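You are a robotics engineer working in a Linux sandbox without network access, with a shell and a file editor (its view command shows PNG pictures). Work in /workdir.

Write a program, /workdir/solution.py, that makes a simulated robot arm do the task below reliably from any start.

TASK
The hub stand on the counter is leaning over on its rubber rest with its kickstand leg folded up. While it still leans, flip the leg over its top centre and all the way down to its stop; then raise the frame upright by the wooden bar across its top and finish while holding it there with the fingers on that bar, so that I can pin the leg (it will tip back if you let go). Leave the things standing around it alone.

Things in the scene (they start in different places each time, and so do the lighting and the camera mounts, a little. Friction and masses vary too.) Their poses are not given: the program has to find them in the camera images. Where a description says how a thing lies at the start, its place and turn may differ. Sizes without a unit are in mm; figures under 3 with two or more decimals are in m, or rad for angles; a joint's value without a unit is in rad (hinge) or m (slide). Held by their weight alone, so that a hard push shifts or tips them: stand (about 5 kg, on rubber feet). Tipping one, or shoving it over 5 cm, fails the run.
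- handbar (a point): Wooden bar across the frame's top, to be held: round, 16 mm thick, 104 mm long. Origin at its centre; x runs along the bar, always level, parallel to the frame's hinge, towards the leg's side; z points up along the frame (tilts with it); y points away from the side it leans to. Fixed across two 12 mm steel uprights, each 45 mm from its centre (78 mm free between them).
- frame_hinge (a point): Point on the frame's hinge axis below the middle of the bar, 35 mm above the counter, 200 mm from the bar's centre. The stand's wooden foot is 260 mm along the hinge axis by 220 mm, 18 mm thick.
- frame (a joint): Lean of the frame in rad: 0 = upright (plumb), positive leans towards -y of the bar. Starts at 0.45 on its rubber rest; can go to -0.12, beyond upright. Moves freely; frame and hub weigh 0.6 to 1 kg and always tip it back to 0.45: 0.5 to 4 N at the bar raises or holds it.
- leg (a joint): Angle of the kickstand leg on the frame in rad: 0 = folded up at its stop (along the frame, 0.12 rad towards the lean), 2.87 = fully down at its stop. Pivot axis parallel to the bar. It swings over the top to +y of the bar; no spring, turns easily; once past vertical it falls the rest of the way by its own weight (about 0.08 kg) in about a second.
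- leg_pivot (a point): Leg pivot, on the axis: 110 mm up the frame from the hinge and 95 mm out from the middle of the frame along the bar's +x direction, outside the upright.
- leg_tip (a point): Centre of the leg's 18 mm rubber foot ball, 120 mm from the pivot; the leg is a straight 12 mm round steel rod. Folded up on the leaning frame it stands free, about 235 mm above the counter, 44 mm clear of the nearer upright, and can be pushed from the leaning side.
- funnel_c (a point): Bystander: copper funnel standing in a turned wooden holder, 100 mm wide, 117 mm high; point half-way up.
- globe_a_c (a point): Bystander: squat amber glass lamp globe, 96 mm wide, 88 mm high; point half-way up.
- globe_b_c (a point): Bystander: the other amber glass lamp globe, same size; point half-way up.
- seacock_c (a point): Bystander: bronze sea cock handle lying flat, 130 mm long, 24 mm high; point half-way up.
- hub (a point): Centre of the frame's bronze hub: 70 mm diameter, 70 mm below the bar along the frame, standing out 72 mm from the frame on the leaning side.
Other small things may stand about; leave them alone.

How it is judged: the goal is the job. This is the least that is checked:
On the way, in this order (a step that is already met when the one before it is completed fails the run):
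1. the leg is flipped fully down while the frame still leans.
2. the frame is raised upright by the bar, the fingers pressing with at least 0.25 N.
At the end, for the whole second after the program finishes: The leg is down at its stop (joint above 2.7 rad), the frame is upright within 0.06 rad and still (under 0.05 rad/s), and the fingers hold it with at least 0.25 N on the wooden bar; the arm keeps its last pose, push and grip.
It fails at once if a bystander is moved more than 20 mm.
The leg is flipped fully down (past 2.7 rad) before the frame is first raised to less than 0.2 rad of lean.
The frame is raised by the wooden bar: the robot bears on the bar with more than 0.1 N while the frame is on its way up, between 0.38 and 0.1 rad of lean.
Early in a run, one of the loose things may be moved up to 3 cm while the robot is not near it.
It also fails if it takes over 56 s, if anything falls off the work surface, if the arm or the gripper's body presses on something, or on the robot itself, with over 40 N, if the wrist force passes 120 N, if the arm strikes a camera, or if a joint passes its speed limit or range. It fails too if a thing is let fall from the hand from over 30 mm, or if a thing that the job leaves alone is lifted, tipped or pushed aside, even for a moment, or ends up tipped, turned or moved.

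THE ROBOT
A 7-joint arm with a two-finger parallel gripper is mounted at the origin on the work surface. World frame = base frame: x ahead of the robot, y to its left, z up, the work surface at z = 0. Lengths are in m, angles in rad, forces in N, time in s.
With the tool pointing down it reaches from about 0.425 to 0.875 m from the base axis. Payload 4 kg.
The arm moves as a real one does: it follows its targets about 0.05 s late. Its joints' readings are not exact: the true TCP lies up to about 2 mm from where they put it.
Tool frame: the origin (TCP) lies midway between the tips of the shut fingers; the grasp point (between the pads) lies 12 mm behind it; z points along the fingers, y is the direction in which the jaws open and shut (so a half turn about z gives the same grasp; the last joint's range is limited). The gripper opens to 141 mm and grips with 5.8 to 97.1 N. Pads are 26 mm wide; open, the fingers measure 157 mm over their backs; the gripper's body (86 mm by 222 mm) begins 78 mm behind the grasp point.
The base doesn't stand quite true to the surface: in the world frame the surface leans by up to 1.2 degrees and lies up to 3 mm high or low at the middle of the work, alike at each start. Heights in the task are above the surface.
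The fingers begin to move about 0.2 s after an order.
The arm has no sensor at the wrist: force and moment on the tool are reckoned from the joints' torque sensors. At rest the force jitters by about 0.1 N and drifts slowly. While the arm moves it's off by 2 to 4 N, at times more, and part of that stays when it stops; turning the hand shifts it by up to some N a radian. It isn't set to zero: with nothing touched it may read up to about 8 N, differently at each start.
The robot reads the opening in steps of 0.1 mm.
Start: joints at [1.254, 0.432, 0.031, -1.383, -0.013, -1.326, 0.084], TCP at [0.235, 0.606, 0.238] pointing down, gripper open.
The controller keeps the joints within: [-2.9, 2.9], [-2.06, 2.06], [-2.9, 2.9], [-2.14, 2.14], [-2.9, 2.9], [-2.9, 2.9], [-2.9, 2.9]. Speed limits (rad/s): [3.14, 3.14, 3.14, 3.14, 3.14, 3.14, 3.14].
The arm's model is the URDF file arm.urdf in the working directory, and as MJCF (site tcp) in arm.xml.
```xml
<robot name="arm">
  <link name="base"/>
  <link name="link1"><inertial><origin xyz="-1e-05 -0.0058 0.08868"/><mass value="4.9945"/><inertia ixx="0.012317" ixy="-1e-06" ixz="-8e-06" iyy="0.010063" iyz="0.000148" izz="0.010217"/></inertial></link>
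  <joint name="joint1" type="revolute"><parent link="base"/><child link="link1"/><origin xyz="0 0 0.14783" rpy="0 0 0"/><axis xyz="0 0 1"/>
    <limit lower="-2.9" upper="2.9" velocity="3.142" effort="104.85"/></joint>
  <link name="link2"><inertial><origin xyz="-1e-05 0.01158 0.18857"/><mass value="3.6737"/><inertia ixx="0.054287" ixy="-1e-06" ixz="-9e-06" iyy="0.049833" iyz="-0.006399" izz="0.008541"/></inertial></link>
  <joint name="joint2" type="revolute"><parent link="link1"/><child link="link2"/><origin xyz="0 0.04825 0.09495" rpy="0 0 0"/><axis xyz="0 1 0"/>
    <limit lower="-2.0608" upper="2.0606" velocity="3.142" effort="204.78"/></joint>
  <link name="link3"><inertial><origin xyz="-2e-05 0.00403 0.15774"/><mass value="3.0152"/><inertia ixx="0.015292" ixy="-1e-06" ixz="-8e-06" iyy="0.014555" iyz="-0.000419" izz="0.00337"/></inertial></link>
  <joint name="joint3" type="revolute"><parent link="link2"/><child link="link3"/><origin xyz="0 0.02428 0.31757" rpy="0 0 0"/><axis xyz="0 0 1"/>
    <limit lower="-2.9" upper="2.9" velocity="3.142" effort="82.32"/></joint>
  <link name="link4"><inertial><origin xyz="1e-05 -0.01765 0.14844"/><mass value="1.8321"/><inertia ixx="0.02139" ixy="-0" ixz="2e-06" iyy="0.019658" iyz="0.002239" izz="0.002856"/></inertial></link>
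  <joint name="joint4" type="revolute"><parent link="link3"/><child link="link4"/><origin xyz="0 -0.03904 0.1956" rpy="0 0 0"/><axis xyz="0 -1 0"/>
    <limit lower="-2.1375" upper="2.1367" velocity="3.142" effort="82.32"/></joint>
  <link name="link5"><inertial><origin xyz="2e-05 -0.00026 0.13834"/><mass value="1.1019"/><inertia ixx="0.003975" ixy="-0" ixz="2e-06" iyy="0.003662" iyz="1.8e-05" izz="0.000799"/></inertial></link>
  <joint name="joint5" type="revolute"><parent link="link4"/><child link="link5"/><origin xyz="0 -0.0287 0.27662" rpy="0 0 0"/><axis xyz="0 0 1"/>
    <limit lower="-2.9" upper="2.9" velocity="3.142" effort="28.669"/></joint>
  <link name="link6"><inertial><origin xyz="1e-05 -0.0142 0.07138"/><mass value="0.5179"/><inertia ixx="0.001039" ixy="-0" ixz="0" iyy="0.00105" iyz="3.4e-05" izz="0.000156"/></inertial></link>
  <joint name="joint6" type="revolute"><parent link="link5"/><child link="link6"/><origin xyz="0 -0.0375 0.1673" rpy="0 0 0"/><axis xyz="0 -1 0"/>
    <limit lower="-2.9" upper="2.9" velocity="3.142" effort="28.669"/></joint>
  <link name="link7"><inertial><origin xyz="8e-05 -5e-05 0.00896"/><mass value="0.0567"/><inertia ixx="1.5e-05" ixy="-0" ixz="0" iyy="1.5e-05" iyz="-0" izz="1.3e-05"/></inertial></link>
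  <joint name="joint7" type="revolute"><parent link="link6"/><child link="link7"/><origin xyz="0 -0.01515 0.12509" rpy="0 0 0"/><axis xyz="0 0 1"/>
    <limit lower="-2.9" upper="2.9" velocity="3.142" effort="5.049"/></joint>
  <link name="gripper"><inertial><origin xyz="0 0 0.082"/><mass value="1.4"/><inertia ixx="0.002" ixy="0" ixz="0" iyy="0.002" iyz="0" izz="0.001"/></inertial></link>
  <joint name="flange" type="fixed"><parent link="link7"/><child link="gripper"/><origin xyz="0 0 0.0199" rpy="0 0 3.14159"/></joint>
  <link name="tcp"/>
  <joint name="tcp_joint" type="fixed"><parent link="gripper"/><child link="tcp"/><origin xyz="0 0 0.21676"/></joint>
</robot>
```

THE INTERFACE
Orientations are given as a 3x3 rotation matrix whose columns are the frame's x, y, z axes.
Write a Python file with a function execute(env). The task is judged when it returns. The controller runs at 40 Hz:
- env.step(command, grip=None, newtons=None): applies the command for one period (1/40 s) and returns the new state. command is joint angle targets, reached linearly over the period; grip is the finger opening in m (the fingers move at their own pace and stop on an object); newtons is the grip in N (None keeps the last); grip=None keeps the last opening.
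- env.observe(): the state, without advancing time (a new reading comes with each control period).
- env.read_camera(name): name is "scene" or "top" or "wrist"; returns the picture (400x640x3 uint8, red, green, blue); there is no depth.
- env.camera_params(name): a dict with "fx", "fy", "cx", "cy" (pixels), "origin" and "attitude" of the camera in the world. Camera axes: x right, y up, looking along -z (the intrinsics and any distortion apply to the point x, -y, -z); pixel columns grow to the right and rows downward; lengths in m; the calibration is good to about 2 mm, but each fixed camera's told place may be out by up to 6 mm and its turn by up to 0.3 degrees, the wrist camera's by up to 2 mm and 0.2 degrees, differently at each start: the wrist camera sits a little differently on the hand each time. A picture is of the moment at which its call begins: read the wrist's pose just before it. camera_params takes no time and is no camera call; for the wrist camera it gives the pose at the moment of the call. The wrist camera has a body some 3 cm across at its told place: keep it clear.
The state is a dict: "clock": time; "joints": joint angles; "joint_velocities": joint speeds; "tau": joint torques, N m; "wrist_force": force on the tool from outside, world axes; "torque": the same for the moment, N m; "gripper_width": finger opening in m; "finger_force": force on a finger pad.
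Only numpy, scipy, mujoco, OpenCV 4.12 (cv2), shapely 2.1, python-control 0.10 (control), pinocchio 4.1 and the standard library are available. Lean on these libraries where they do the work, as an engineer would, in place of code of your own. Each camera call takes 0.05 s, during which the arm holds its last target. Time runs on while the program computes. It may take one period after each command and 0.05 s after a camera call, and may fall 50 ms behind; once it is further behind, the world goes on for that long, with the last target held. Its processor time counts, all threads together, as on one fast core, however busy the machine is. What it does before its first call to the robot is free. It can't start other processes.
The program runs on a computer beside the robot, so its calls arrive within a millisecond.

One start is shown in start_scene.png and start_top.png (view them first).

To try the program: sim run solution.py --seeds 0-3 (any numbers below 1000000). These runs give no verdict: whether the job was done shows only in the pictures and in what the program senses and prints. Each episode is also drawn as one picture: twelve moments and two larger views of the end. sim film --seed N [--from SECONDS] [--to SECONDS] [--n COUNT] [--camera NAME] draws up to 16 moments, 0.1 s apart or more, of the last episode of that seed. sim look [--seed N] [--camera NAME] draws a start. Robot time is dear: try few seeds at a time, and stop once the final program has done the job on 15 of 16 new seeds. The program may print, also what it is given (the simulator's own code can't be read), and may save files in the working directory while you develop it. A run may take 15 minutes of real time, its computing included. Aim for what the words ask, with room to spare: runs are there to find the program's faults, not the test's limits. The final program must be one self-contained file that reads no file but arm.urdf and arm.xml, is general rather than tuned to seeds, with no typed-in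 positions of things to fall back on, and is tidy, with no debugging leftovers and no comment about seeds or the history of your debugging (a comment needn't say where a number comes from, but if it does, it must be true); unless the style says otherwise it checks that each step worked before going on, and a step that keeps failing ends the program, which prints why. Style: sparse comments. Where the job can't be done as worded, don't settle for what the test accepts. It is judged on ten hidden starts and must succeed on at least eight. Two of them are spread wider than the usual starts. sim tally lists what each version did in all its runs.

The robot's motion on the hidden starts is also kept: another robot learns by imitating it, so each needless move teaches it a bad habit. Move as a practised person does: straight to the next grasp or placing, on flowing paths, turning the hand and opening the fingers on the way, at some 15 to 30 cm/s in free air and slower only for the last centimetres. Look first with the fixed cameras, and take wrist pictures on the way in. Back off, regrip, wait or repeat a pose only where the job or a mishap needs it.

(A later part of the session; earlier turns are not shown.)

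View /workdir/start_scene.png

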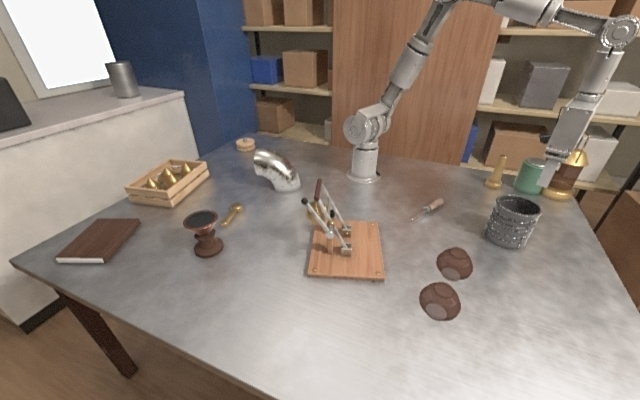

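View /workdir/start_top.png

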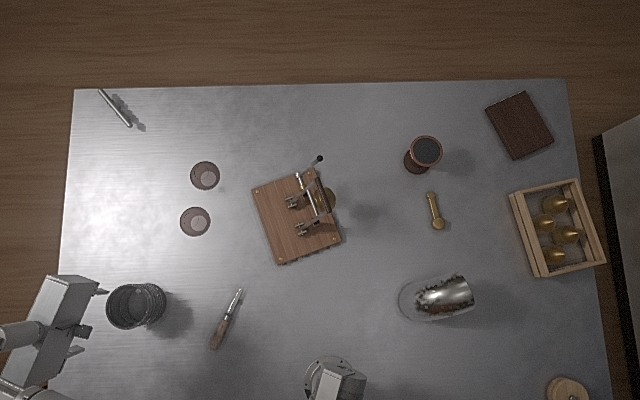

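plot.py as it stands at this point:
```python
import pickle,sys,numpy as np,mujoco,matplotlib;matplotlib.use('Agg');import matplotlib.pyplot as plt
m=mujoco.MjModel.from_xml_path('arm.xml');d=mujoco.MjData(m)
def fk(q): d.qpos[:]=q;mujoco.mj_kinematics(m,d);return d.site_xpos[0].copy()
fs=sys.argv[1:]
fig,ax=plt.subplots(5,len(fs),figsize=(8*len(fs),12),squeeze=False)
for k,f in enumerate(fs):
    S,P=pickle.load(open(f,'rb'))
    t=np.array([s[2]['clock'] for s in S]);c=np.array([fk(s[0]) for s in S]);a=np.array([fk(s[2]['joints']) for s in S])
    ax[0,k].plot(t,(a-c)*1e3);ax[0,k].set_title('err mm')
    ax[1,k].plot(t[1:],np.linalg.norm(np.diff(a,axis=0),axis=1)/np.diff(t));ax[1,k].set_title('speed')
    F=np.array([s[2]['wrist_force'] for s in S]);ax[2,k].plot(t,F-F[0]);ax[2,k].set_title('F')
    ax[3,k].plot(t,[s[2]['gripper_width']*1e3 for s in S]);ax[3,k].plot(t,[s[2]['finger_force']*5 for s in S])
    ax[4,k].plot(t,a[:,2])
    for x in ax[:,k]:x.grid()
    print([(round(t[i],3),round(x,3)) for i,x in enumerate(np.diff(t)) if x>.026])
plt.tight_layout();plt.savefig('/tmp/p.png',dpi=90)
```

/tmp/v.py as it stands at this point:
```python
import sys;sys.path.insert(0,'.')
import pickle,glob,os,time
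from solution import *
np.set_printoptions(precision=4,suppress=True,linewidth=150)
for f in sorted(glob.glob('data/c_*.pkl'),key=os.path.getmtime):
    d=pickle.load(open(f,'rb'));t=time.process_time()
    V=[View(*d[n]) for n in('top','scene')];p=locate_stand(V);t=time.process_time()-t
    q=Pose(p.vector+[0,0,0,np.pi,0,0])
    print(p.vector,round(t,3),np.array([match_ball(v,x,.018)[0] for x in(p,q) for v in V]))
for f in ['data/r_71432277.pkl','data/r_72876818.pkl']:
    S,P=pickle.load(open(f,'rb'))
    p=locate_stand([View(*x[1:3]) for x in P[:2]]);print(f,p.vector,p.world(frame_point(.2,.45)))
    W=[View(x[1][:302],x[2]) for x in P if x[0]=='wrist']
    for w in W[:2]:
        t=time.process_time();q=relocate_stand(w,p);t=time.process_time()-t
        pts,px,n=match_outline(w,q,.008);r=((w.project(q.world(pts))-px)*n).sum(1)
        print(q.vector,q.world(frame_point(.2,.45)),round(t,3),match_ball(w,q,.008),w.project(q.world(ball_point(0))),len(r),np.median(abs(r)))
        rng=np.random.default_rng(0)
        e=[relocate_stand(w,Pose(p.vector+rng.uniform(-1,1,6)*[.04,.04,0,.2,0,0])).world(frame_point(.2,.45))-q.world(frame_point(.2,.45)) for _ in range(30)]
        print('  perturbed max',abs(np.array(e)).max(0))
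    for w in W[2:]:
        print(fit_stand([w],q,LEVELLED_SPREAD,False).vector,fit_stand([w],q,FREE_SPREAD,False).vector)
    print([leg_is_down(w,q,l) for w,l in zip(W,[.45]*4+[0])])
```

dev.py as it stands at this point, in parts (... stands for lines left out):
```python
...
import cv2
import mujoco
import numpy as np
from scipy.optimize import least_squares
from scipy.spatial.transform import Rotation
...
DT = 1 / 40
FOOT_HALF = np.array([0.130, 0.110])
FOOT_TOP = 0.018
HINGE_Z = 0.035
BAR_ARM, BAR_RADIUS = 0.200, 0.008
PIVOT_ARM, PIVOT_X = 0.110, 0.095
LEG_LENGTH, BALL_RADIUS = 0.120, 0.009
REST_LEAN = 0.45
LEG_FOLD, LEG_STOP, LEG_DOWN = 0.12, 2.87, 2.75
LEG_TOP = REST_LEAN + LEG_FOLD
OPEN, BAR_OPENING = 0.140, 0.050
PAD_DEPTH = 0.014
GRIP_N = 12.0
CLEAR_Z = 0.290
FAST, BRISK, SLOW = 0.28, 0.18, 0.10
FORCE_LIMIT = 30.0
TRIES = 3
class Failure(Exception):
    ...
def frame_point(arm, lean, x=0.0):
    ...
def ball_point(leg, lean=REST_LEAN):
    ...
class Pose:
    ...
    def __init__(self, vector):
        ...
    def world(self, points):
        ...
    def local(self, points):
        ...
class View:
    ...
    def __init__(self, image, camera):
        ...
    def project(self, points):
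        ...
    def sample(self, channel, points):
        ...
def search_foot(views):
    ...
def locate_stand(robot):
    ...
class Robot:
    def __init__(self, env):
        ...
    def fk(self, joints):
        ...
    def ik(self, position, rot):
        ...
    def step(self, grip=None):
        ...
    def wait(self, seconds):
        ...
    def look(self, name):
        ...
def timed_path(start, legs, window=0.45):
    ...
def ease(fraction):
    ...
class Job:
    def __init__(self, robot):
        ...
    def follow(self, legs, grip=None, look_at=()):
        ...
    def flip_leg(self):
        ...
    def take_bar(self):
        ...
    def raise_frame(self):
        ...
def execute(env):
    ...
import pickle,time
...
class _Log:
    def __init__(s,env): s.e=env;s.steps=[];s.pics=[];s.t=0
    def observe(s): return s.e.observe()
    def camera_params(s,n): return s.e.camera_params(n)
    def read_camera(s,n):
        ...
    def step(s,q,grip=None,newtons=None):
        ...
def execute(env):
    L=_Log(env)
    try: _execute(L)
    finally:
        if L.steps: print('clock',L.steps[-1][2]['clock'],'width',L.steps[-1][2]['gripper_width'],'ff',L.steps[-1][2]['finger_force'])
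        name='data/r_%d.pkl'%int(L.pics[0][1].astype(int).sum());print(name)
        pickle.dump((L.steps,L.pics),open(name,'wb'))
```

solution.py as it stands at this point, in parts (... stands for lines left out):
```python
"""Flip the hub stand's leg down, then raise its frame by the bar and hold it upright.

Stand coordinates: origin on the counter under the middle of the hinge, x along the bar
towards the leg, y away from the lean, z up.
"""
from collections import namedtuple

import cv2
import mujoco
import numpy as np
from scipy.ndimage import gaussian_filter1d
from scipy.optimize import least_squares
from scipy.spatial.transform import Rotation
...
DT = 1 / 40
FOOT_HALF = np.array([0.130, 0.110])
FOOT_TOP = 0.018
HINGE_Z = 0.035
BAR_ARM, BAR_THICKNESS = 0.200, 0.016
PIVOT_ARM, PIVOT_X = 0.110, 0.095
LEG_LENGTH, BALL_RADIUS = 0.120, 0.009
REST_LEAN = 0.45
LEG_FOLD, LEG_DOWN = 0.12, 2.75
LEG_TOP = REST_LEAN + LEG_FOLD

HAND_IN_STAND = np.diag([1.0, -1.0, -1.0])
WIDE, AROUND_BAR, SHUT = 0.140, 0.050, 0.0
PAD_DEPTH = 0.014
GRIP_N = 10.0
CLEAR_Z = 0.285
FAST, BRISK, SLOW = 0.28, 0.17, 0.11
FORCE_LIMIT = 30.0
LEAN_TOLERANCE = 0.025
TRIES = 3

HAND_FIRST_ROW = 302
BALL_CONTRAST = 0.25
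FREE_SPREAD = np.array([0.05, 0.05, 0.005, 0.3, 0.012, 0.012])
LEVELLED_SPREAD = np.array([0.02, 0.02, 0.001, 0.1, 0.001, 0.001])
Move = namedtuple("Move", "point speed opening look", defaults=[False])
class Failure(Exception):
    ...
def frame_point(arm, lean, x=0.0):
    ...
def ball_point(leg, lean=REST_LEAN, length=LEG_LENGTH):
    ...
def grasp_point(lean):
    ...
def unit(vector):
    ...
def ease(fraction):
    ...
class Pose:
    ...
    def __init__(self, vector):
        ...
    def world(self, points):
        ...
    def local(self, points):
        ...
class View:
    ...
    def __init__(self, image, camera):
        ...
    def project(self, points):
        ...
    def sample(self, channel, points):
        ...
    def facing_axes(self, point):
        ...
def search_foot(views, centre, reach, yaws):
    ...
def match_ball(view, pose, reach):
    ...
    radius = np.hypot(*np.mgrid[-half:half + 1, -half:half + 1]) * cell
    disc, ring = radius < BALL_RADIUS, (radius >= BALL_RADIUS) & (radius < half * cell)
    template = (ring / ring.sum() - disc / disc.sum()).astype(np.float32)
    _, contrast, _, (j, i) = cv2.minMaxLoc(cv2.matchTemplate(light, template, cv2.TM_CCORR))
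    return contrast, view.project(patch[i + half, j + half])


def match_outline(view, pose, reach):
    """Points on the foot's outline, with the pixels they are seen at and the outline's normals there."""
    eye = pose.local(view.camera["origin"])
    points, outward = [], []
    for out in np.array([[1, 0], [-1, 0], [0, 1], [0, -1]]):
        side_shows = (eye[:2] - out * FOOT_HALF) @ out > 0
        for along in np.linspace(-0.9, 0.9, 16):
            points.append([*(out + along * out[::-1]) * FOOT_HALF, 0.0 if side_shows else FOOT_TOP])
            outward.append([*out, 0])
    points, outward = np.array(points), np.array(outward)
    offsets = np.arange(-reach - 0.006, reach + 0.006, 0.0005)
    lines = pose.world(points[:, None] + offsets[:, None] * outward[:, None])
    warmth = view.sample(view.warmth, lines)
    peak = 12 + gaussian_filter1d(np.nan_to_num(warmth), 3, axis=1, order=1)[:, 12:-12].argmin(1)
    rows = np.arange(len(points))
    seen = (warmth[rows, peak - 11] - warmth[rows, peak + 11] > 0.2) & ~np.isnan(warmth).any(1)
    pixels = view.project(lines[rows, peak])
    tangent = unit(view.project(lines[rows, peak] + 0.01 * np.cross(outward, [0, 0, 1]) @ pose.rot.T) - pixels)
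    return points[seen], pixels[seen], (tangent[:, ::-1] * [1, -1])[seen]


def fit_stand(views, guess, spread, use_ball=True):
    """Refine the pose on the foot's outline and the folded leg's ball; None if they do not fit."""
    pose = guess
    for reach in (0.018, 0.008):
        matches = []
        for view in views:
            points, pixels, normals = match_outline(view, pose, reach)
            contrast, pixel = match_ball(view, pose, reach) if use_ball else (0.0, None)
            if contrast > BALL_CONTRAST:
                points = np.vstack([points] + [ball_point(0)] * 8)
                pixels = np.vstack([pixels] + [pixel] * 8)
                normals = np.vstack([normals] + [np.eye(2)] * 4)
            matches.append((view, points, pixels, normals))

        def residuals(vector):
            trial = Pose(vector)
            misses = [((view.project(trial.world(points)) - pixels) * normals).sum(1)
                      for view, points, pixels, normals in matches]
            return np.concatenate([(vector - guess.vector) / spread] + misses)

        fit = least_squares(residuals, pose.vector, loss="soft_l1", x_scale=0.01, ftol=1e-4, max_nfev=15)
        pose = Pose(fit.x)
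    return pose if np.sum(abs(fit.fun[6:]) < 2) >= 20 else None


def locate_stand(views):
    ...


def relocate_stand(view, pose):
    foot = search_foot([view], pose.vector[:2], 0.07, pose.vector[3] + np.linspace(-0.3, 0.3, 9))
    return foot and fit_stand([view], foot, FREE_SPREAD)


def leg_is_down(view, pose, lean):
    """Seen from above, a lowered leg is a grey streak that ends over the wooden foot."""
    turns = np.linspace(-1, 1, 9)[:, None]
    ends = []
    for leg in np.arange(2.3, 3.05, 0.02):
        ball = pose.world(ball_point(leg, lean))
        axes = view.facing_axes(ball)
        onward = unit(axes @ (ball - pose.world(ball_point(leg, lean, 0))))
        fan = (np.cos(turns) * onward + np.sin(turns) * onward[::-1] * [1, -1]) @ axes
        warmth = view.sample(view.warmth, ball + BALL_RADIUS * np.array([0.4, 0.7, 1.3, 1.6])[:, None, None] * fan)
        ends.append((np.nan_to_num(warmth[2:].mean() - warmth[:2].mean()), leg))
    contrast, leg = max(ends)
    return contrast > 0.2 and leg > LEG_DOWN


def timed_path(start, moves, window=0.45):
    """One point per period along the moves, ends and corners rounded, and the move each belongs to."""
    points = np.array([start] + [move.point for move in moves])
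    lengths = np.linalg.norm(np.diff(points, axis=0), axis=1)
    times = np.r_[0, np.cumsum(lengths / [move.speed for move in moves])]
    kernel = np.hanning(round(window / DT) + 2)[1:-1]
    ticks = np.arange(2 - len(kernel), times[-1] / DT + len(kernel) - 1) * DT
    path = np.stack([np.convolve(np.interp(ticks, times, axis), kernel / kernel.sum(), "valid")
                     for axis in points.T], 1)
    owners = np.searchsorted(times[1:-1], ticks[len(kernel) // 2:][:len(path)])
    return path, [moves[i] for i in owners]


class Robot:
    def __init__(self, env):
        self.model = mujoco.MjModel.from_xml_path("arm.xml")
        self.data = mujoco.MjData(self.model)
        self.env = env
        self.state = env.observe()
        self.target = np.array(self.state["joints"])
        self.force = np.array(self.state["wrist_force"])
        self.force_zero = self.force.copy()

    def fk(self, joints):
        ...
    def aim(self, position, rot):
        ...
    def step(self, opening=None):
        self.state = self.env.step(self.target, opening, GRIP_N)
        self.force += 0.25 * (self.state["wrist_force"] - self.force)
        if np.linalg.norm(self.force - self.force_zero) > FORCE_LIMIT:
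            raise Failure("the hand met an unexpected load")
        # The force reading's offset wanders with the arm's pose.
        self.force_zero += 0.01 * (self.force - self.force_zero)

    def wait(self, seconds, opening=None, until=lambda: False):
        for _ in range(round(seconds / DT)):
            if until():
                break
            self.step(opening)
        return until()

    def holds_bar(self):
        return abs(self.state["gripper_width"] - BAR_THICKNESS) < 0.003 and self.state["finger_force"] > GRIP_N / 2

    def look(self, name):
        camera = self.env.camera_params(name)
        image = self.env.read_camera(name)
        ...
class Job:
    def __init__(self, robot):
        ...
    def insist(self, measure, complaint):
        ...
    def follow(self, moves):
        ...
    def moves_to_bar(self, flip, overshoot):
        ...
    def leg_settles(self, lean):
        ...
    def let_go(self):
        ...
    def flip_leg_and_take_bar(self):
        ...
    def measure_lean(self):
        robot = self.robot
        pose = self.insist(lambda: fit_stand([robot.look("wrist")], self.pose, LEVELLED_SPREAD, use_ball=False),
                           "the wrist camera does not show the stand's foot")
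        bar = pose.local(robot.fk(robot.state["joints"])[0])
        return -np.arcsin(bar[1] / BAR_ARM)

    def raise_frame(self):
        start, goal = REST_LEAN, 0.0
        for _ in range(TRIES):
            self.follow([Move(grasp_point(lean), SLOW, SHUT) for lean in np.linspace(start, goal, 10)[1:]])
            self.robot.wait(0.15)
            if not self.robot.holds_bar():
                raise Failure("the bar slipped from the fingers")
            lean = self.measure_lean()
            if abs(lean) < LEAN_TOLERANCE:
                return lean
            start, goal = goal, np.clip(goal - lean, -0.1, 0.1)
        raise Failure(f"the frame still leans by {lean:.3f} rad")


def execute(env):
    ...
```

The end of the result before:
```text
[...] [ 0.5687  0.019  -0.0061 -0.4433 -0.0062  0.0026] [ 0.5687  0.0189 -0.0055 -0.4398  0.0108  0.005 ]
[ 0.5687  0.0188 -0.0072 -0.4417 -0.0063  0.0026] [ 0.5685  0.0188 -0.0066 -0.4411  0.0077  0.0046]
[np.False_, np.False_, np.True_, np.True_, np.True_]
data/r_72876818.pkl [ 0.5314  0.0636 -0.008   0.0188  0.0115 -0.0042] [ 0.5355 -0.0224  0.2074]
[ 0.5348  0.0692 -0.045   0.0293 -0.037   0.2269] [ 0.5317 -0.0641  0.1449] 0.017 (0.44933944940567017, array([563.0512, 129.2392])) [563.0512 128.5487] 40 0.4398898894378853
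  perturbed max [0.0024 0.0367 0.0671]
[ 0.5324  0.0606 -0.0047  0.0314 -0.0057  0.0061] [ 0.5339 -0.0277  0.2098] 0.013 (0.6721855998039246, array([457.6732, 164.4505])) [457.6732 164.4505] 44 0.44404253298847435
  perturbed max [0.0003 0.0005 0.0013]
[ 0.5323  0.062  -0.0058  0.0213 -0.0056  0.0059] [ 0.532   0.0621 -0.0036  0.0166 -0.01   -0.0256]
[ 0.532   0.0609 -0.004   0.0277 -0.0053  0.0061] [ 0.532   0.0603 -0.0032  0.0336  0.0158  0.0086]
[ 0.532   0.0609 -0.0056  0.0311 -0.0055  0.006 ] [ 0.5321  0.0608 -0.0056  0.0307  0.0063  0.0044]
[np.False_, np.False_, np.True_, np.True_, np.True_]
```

```bash
cd /workdir; cat > /tmp/o.py <<'E'
import sys;sys.path.insert(0,'.')
import pickle
from solution import *
S,P=pickle.load(open('data/r_72876818.pkl','rb'))
p=locate_stand([View(*x[1:3]) for x in P[:2]])
out=[]
for x in P[2:4]:
    w=View(x[1][:302],x[2]);g=search_foot([w],p.vector[:2],.07,p.vector[3]+np.linspace(-.3,.3,9));print(g.vector)
    o=cv2.resize(x[1][:,150:,::-1],None,fx=2,fy=2,interpolation=cv2.INTER_CUBIC)
    pts,px,n=match_outline(w,g,.018);c,b=match_ball(w,g,.018);print(c,b)
    for a,col in((w.project(g.world(np.vstack([pts,ball_point(0)]))),(0,0,255)),(np.vstack([px,b]),(0,255,0))):
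        for q in (a-[150,0]+.5)*2-.5: cv2.circle(o,tuple(q.round().astype(int).tolist()),2,col,-1)
    out.append(o)
cv2.imwrite('/tmp/m.png',np.hstack(out))
E
python /tmp/o.py
```

View /tmp/m.png

```text
[0.53344775 0.06560117 0.         0.01876048 0.         0.        ]
0.6180656552314758 [563.00619313 126.34045944]
[0.53344775 0.05760117 0.         0.09376048 0.         0.        ]
0.6589565277099609 [457.73712328 164.71399593]
```

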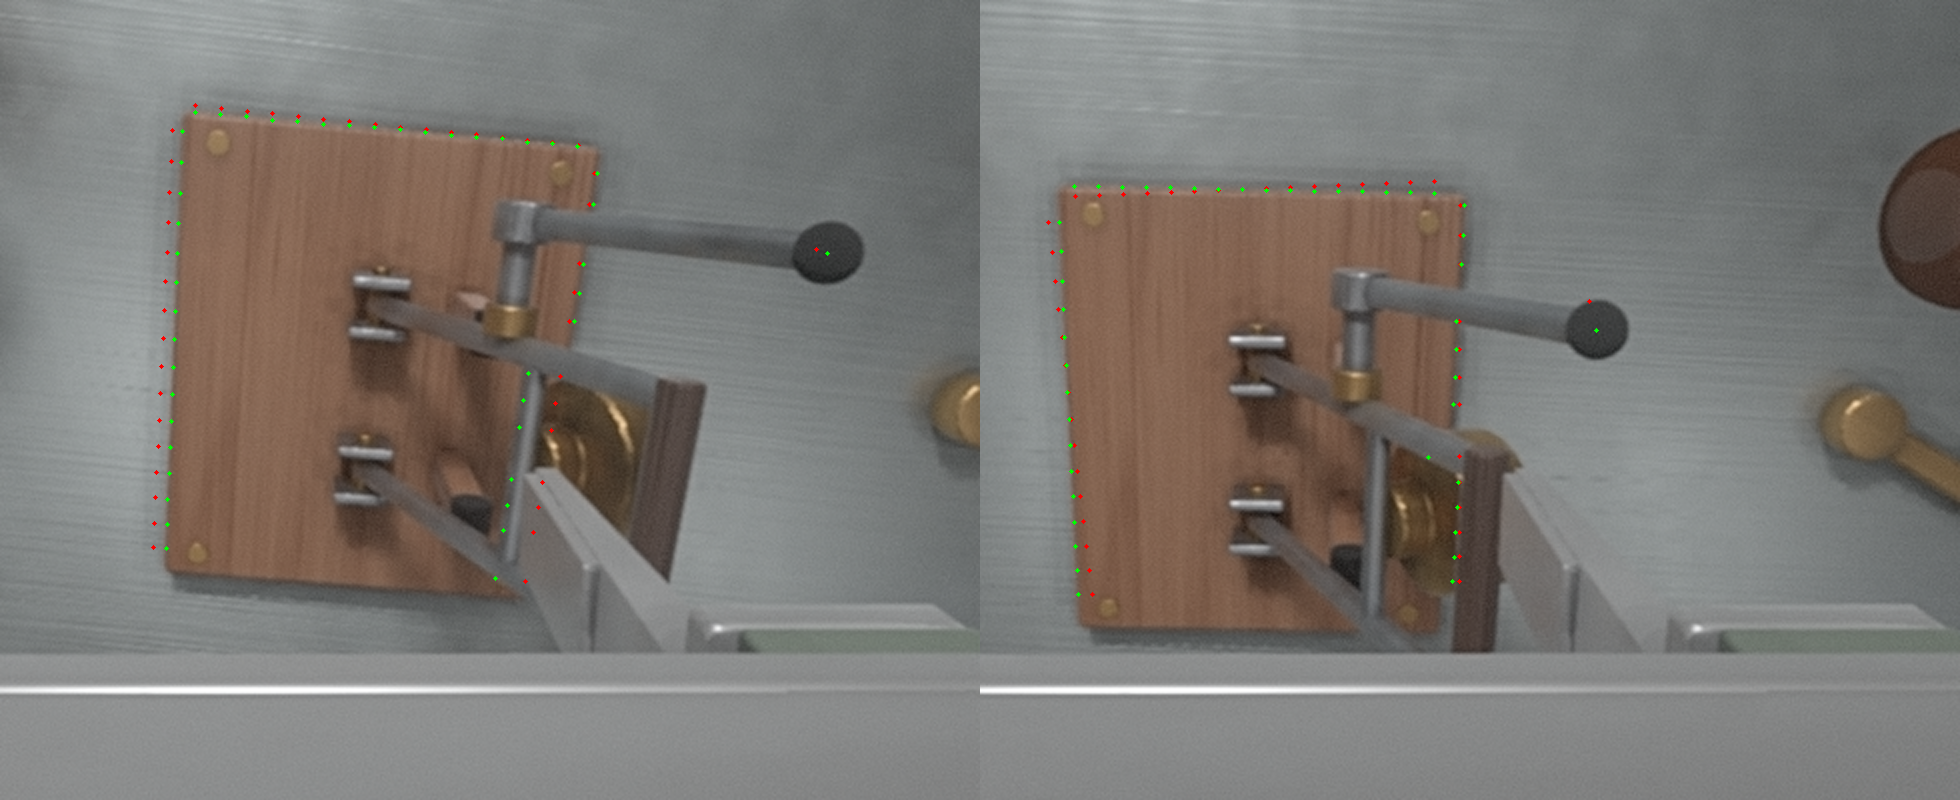

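```bash
cd /workdir; python - <<'E'
s=open('solution.py').read()
def rep(a,b):
    global s
    assert s.count(a)==1,a
    s=s.replace(a,b)
rep('''def match_outline(view, pose, reach):
''','''def behind_frame(view, pose, lean, pixels):
    """Which pixels the frame and its hub may cover."""
    out = np.array([0, -np.cos(lean), -np.sin(lean)])
    corners = [frame_point(arm, lean, side * x) + depth * out for side in (-1, 1)
               for arm, x, depth in ((0, 0.055, 0), (0.21, 0.055, -0.01), (0.21, 0.055, 0.01),
                                     (0.165, 0.035, 0.072), (0.095, 0.035, 0.072))]
    hull = cv2.convexHull(view.project(pose.world(corners)).astype(np.float32))
    return np.array([cv2.pointPolygonTest(hull, pixel, True) > -3 for pixel in pixels.tolist()])


def match_outline(view, pose, lean, reach):
''')
rep('''    peak = 12 + gaussian_filter1d(np.nan_to_num(warmth), 3, axis=1, order=1)[:, 12:-12].argmin(1)
''','''    peak = 12 + np.nan_to_num(gaussian_filter1d(warmth, 3, axis=1, order=1))[:, 12:-12].argmin(1)
''')
rep('''    seen = (warmth[rows, peak - 11] - warmth[rows, peak + 11] > 0.2) & ~np.isnan(warmth).any(1)
    pixels = view.project(lines[rows, peak])
''','''    pixels = view.project(lines[rows, peak])
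    seen = (warmth[rows, peak - 11] - warmth[rows, peak + 11] > 0.2) & ~behind_frame(view, pose, lean, pixels)
''')
rep("def fit_stand(views, guess, spread, use_ball=True):","def fit_stand(views, guess, spread, lean=REST_LEAN):")
rep("match_outline(view, pose, reach)\n            c","match_outline(view, pose, lean, reach)\n            c")
rep("if use_ball else","if lean == REST_LEAN else")
rep("LEVELLED_SPREAD, use_ball=False)","LEVELLED_SPREAD, lean=0.0)")
rep('''            misses = [((view.project(trial.world(points)) - pixels) * normals).sum(1)
                      for view, points, pixels, normals in matches]
            return np.concatenate([(vector - guess.vector) / spread] + misses)
''','''            misses = np.concatenate([((view.project(trial.world(points)) - pixels) * normals).sum(1)
                                     for view, points, pixels, normals in matches])
            # Cauchy loss on the pixel misses only, so that the prior keeps its full weight.
            return np.r_[(vector - guess.vector) / spread, np.sign(misses) * np.sqrt(np.log1p(misses ** 2))]
''')
rep('''loss="soft_l1", x_scale=0.01, ftol=1e-4, max_nfev=15)''','''x_scale=0.01, ftol=1e-4, max_nfev=15)''')
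rep("abs(fit.fun[6:]) < 2)","abs(fit.fun[6:]) < 1.2)")
open('solution.py','w').write(s)
E
sed -i 's/match_outline(w,q,.008)/match_outline(w,q,.45,.008)/; s/for w in W\[2:\]:/for w,l in zip(W[2:],(.4501,.4501,0)):/; s/,False)/,l)/g' /tmp/v.py; echo "    print('joint',fit_stand(W[:4],q,FREE_SPREAD*5).vector)" >> /tmp/v.py;  python /tmp/v.py
```

```text
[ 0.5037  0.0263 -0.0002 -0.5748 -0.0076 -0.0013] 0.04 [1.2007 0.7348 0.0313 0.0374]
[ 0.5312  0.06   -0.0097  0.0213  0.0078 -0.0036] 0.037 [1.7737 0.5897 0.0501 0.0503]
[ 0.5733  0.0179  0.0101 -0.4421 -0.0058 -0.005 ] 0.036 [1.5868 0.3152 0.0252 0.0297]
[ 0.5511  0.0147 -0.0016 -0.0381 -0.0042 -0.0043] 0.032 [1.541  0.4226 0.0197 0.1843]
[ 0.6434  0.1673 -0.0036 -0.4621 -0.0041 -0.0047] 0.033 [1.5895 0.5795 0.6283 0.0243]
[ 0.5549  0.1266 -0.001  -0.3123 -0.0037 -0.0107] 0.03 [1.4701 0.5157 0.0241 0.0108]
data/r_71432277.pkl [ 0.5733  0.0179  0.0101 -0.4421 -0.0058 -0.005 ] [ 0.5354 -0.0592  0.2257]
[ 0.5683  0.0186 -0.005  -0.4436 -0.0024 -0.0006] [ 0.5305 -0.0597  0.2102] 0.015 (1.3808774948120117, array([509.4929,  68.7319])) [509.4929  68.7319] 51 0.0
  perturbed max [0.0004 0.0003 0.0005]
[ 0.5691  0.019  -0.0076 -0.4441 -0.0061  0.0038] [ 0.5302 -0.0597  0.2071] 0.015 (1.375644326210022, array([421.816 , 142.8035])) [421.816  142.8035] 45 0.0
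  perturbed max [0.0002 0.0005 0.0007]
[ 0.5692  0.0196 -0.0071 -0.4466 -0.0059  0.0038] [ 0.5689  0.0193 -0.0063 -0.4436  0.0026  0.0031]
[ 0.5693  0.0196 -0.0071 -0.4462 -0.0059  0.0038] [ 0.5689  0.0193 -0.0061 -0.4428  0.005   0.0027]
[ 0.5688  0.019  -0.0077 -0.4437 -0.006   0.0038] [ 0.5687  0.0189 -0.0074 -0.4425 -0.0007  0.0033]
[np.False_, np.False_, np.True_, np.True_, np.True_]
joint [ 0.5686  0.0189 -0.0051 -0.4442 -0.0024 -0.0012]
data/r_72876818.pkl [ 0.5312  0.06   -0.0097  0.0213  0.0078 -0.0036] [ 0.5347 -0.0261  0.2057]
[ 0.5318  0.0599 -0.0023  0.0324 -0.0034 -0.0011] [ 0.5339 -0.0269  0.2129] 0.015 (0.6259615421295166, array([562.865 , 126.2616])) [562.865  126.2616] 51 0.4501859307632542
  perturbed max [0.0003 0.0004 0.0005]
[ 0.5323  0.061  -0.0062  0.0286 -0.0061  0.0104] [ 0.5336 -0.0282  0.208 ] 0.014 (0.6748289465904236, array([458.0061, 164.7156])) [458.0061 164.7156] 37 0.0
  perturbed max [0.0003 0.0006 0.0005]
[ 0.5323  0.0616 -0.0057  0.0253 -0.0059  0.0104] [ 0.5321  0.0612 -0.0047  0.0293  0.0066  0.0078]
[ 0.5323  0.0617 -0.0056  0.0246 -0.0059  0.0104] [ 0.5321  0.061  -0.0043  0.0299  0.0079  0.0081]
[ 0.5322  0.061  -0.0064  0.0289 -0.006   0.0104] [ 0.5322  0.0609 -0.0061  0.03    0.0016  0.0075]
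[np.False_, np.False_, np.True_, np.True_, np.True_]
joint [ 0.5319  0.0606 -0.0032  0.029  -0.0015  0.0031]
```

```bash
cd /workdir; cat solution.py wrap.txt > dev.py; sim run dev.py --seeds 1-4 | tee /tmp/out; python plot.py $(grep -o 'data/r_.*pkl' /tmp/out | head -3)
```

View /tmp/p.png

```text
seed 1: ran (9.52 s)
  peaks (forces smoothed over 0.04 s; joint_speed as a share of its limit): {'wrist_N': 13.82, 'joint_speed': 0.16}
  printed:
    Leg down, frame held at -0.006 rad: ready for the pin.
    clock 8.125 width 0.015606 ff 9.867623001337051
    data/r_72876818.pkl
seed 2: ran (9.6 s)
  peaks (forces smoothed over 0.04 s; joint_speed as a share of its limit): {'wrist_N': 8.36, 'joint_speed': 0.18}
  printed:
    Leg down, frame held at +0.006 rad: ready for the pin.
    clock 8.2 width 0.015708 ff 10.003143399953842
    data/r_72666799.pkl
seed 3: ran (9.7 s)
  peaks (forces smoothed over 0.04 s; joint_speed as a share of its limit): {'wrist_N': 13.56, 'joint_speed': 0.17}
  printed:
    Leg down, frame held at -0.007 rad: ready for the pin.
    clock 8.3 width 0.0153 ff 10.132641345262527
    data/r_74108278.pkl
seed 4: ran (9.37 s)
  peaks (forces smoothed over 0.04 s; joint_speed as a share of its limit): {'wrist_N': 8.14, 'joint_speed': 0.16}
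  printed:
    Leg down, frame held at +0.003 rad: ready for the pin.
    clock 7.975 width 0.015708 ff 9.999334663152695
    data/r_73115465.pkl
seed 1 drawn, picture: /workdir/pics/film_12_1.png
seed 2 drawn, picture: /workdir/pics/film_12_2.png
seed 3 drawn, picture: /workdir/pics/film_12_3.png
seed 4 drawn, picture: /workdir/pics/film_12_4.png
4 run
[(np.float64(2.75), np.float64(0.075)), (np.float64(6.5), np.float64(0.075))]
[(np.float64(2.825), np.float64(0.075)), (np.float64(6.6), np.float64(0.075))]
[(np.float64(2.925), np.float64(0.075)), (np.float64(6.675), np.float64(0.075))]
```

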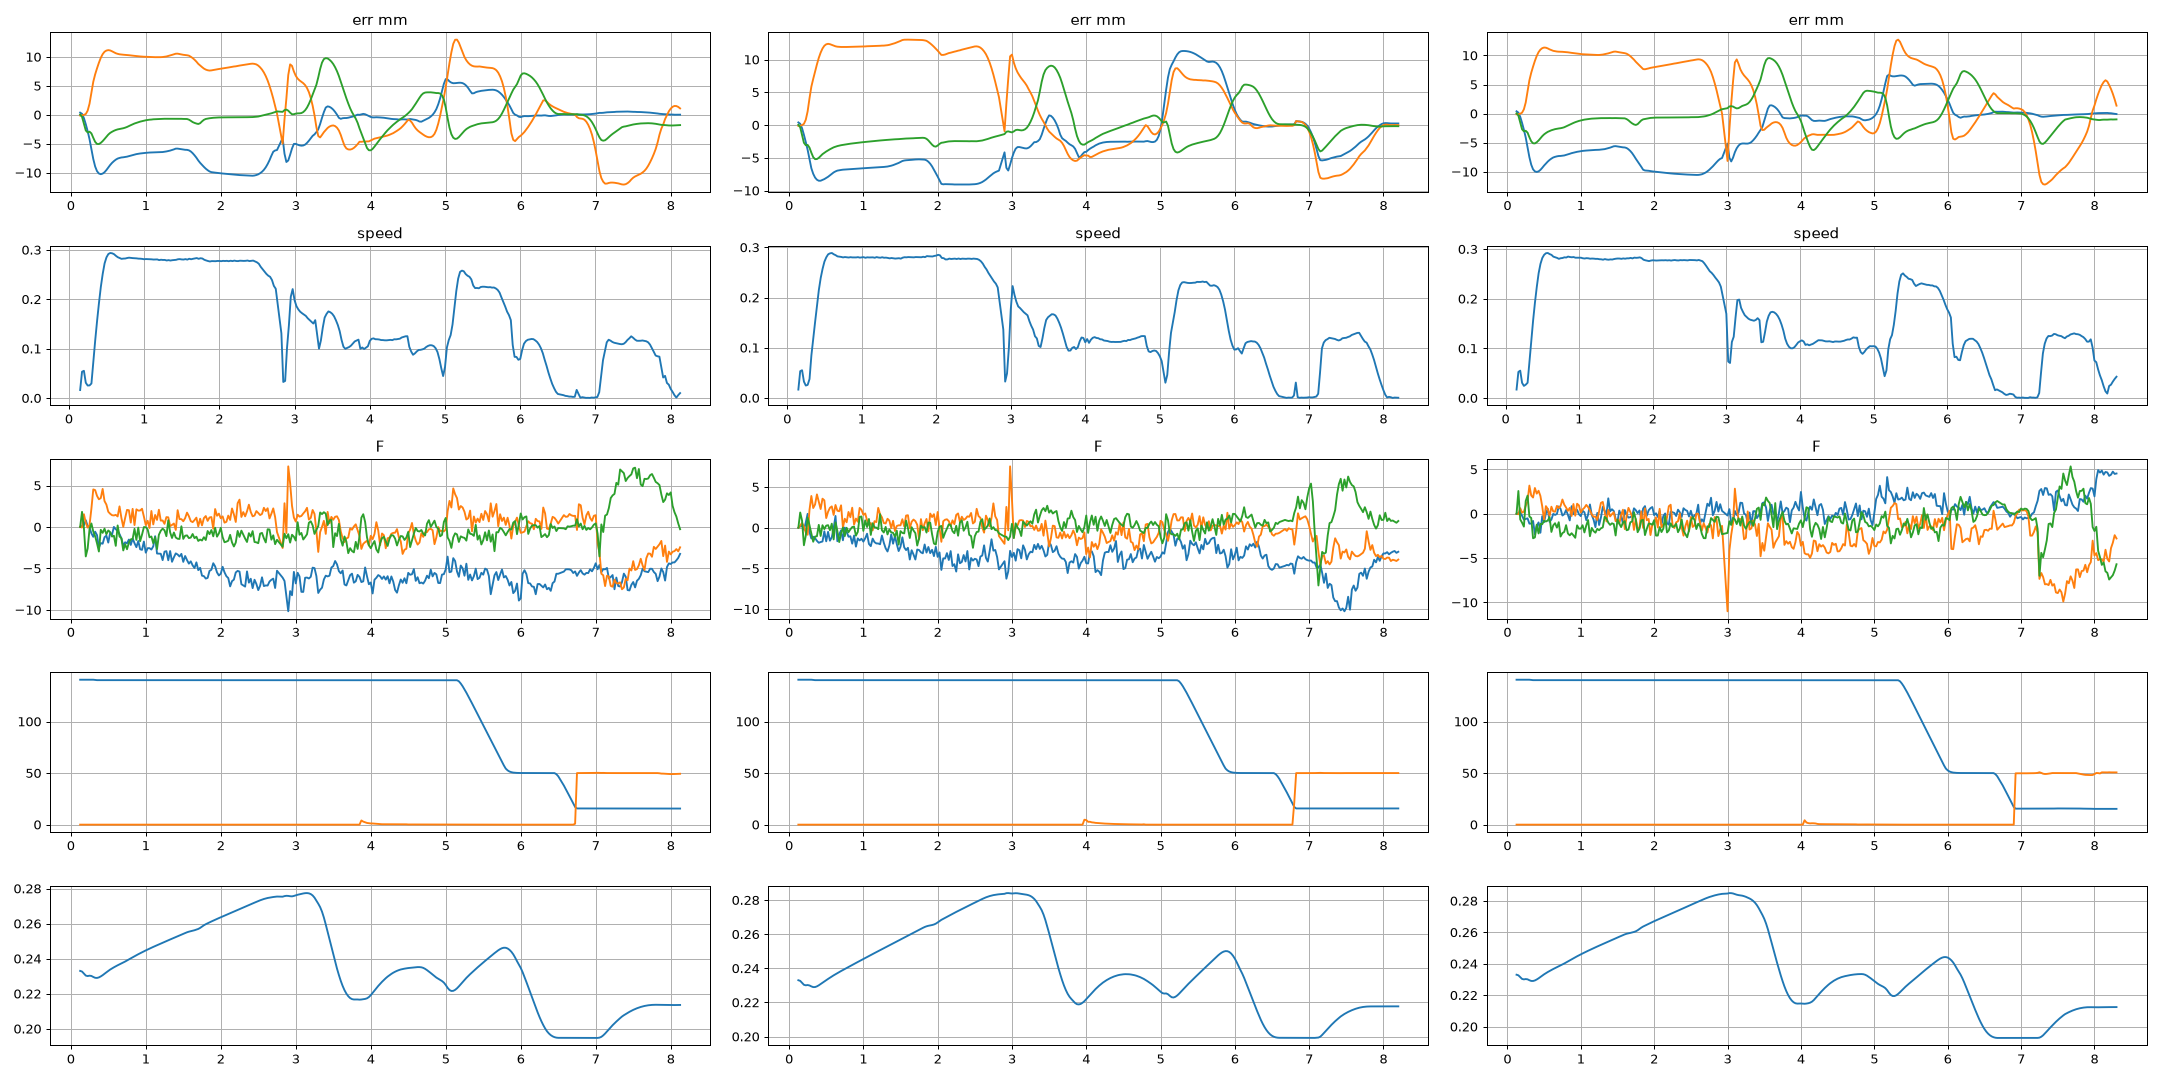

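```bash
cd /workdir; python - <<'E'
s=open('solution.py').read()
def rep(a,b):
    global s
    assert s.count(a)==1,a
    s=s.replace(a,b)
rep("GRIP_N = 10.0","GRIP_N = 8.0")
rep("FAST, BRISK, SLOW = 0.28, 0.17, 0.11","FAST, BRISK, SLOW, GENTLE = 0.28, 0.17, 0.11, 0.05")
rep("from collections import namedtuple","from collections import deque, namedtuple")
rep('''        self.force_zero = self.force.copy()
''','''        self.force_zero = self.force.copy()
        self.trail = deque(maxlen=12)
''')
rep('''        self.force += 0.25''','''        self.trail.append(self.fk(self.state["joints"])[0])
        self.force += 0.25''')
rep('''    def holds_bar(self):''','''    def is_still(self):
        return np.ptp(self.trail, axis=0).max() < 0.0004

    def holds_bar(self):''')
rep('''pose.local(robot.fk(robot.state["joints"])[0])''','''pose.local(robot.trail[-1])''')
rep('''            self.follow([Move(grasp_point(lean), SLOW, SHUT) for lean in np.linspace(start, goal, 10)[1:]])
            self.robot.wait(0.15)
''','''            self.follow([Move(grasp_point(lean), SLOW if abs(lean - goal) > 0.09 else GENTLE, SHUT)
                         for lean in np.linspace(start, goal, 10)[1:]])
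            if not self.robot.wait(4.0, until=self.robot.is_still):
                raise Failure("the frame does not come to rest")
''')
open('solution.py','w').write(s)
w=open('wrap.txt').read()
w=w.replace("    try: _execute(L)\n","""    try:
        _execute(L)
        n=len(L.steps);print('returned at',env.observe()['clock'])
        for _ in range(40): L.step(L.steps[-1][0])
        r=Robot(env);p=np.array([r.fk(s[2]['joints'])[0] for s in L.steps[n-1:]])
        print('after: max mm/s %.2f drift mm %.2f minff %.1f'%(np.linalg.norm(p[2:]-p[:-2],axis=1).max()*2e4,np.linalg.norm(p[-1]-p[0])*1e3,min(s[2]['finger_force'] for s in L.steps[n:])))
""")
open('wrap.txt','w').write(w)
E
cat > ev.py <<'E'
import sys,pickle
import solution as so
from solution import *
np.set_printoptions(precision=3,suppress=True,linewidth=170)
src=open('solution.py').read();i=src.index('def leg_is_down');exec(src[i:src.index('def timed_path')].replace('return contrast > 0.2 and leg > LEG_DOWN','return round(float(contrast),2),round(float(leg),2)'))
T=[]
for f in sys.argv[1:]:
    S,P=pickle.load(open(f,'rb'))
    V=[View(*x[1:3]) for x in P[:2]];p=locate_stand(V);W=[View(x[1][:302],x[2]) for x in P if x[0]=='wrist']
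    q=relocate_stand(W[0],p);e=fit_stand([W[-1]],q,LEVELLED_SPREAD,0.)
    t=Pose(p.vector+[0,0,0,np.pi,0,0])
    print(f[7:15],q.vector,'fixed-wrist',((p.vector-q.vector)[:3]*1e3).round(),'end',((e.vector-q.vector)[:2]*1e3).round(1),'ball %.2f'%match_ball(W[0],q,.008)[0],'flip %.1f/%.1f'%tuple(sum(match_ball(v,x,.018)[0] for v in V) for x in(p,t)),'n',len(match_outline(W[0],q,.45,.008)[0]),len(match_outline(W[-1],e,0,.008)[0]),leg_is_down(W[1],q,.45),leg_is_down(W[-1],q,0),len(W))
    o=[x for x in P if x[0]=='wrist'][-1][1][...,::-1].copy()
    for l,c in((0,(0,255,0)),(.06,(0,0,255)),(-.06,(0,0,255))):
        a=W[-1].project(e.world([frame_point(.2,l,.052),frame_point(.2,l,.02)])).round().astype(int).tolist();cv2.line(o,a[0],a[1],c,1)
    cv2.circle(o,W[-1].project(e.world(ball_point(2.87,0))).round().astype(int).tolist(),10,(0,255,255),1)
    T.append(o[:320,120:460])
while len(T)%4:T.append(T[0]*0)
cv2.imwrite('/tmp/m.png',cv2.resize(np.vstack([np.hstack(T[i:i+4]) for i in range(0,len(T),4)]),None,fx=1.3,fy=1.3))
E
cat solution.py wrap.txt > dev.py; sim run dev.py --seeds 3,5,6,7 | tee /tmp/out; F=$(grep -o 'data/r_.*pkl' /tmp/out); python plot.py $(echo $F | cut -d' ' -f1-3); python ev.py $F
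```

View /tmp/p.png

View /tmp/m.png

```text
seed 3: ran (10.95 s)
  peaks (forces smoothed over 0.04 s; joint_speed as a share of its limit): {'wrist_N': 12.7, 'joint_speed': 0.17}
  printed:
    Leg down, frame held at -0.004 rad: ready for the pin.
    returned at 8.65
    after: max mm/s 1.05 drift mm 0.19 minff 8.0
    clock 9.65 width 0.015504 ff 8.123301342129707
    data/r_74108278.pkl
seed 5: ran (10.7 s)
  peaks (forces smoothed over 0.04 s; joint_speed as a share of its limit): {'wrist_N': 6.22, 'joint_speed': 0.21}
  printed:
    Leg down, frame held at +0.003 rad: ready for the pin.
    returned at 8.4
    after: max mm/s 5.91 drift mm 0.08 minff 8.0
    clock 9.4 width 0.015708 ff 8.000036627054214
    data/r_68604612.pkl
seed 6: ran (10.92 s)
  peaks (forces smoothed over 0.04 s; joint_speed as a share of its limit): {'wrist_N': 6.65, 'joint_speed': 0.18}
  printed:
    Leg down, frame held at -0.000 rad: ready for the pin.
    returned at 8.625
    after: max mm/s 0.80 drift mm 0.18 minff 8.0
    clock 9.625 width 0.015708 ff 8.00068885087967
    data/r_73908247.pkl
seed 7: ran (10.35 s)
  peaks (forces smoothed over 0.04 s; joint_speed as a share of its limit): {'wrist_N': 7.27, 'joint_speed': 0.14}
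  printed:
    Leg down, frame held at -0.002 rad: ready for the pin.
    returned at 8.05
    after: max mm/s 1.14 drift mm 0.13 minff 8.0
    clock 9.05 width 0.015708 ff 7.998503968119621
    data/r_73069125.pkl
seed 3 drawn, picture: /workdir/pics/film_16_3.png
seed 5 drawn, picture: /workdir/pics/film_16_5.png
seed 6 drawn, picture: /workdir/pics/film_16_6.png
seed 7 drawn, picture: /workdir/pics/film_16_7.png
4 run
[(np.float64(2.925), np.float64(0.075)), (np.float64(6.675), np.float64(0.075)), (np.float64(8.55), np.float64(0.125))]
[(np.float64(2.675), np.float64(0.075)), (np.float64(6.45), np.float64(0.075)), (np.float64(8.3), np.float64(0.125))]
[(np.float64(2.9), np.float64(0.075)), (np.float64(6.65), np.float64(0.075)), (np.float64(8.525), np.float64(0.125))]
74108278 [ 0.549  0.023 -0.008 -0.051 -0.005  0.009] fixed-wrist [ 2. -8.  6.] end [-0.2 -0.1] ball 1.16 flip 2.0/0.2 n 37 40 (0.25, 2.86) (0.2, 2.86) 4
68604612 [ 0.644  0.17  -0.007 -0.47  -0.001 -0.005] fixed-wrist [-0. -2.  4.] end [0.2 0.3] ball 1.22 flip 2.2/0.7 n 48 40 (0.21, 2.88) (0.25, 3.04) 4
73908247 [ 0.512  0.01  -0.005 -0.22  -0.006  0.006] fixed-wrist [ 1. -3.  2.] end [-0.3 -0. ] ball 1.26 flip 1.5/0.1 n 36 40 (0.3, 2.86) (0.21, 3.04) 4
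73069125 [ 0.523  0.199 -0.007  0.033 -0.003  0.01 ] fixed-wrist [ 0. -2.  7.] end [-0.2  0. ] ball 1.38 flip 2.0/0.1 n 37 40 (0.28, 2.84) (0.24, 3.04) 4
```

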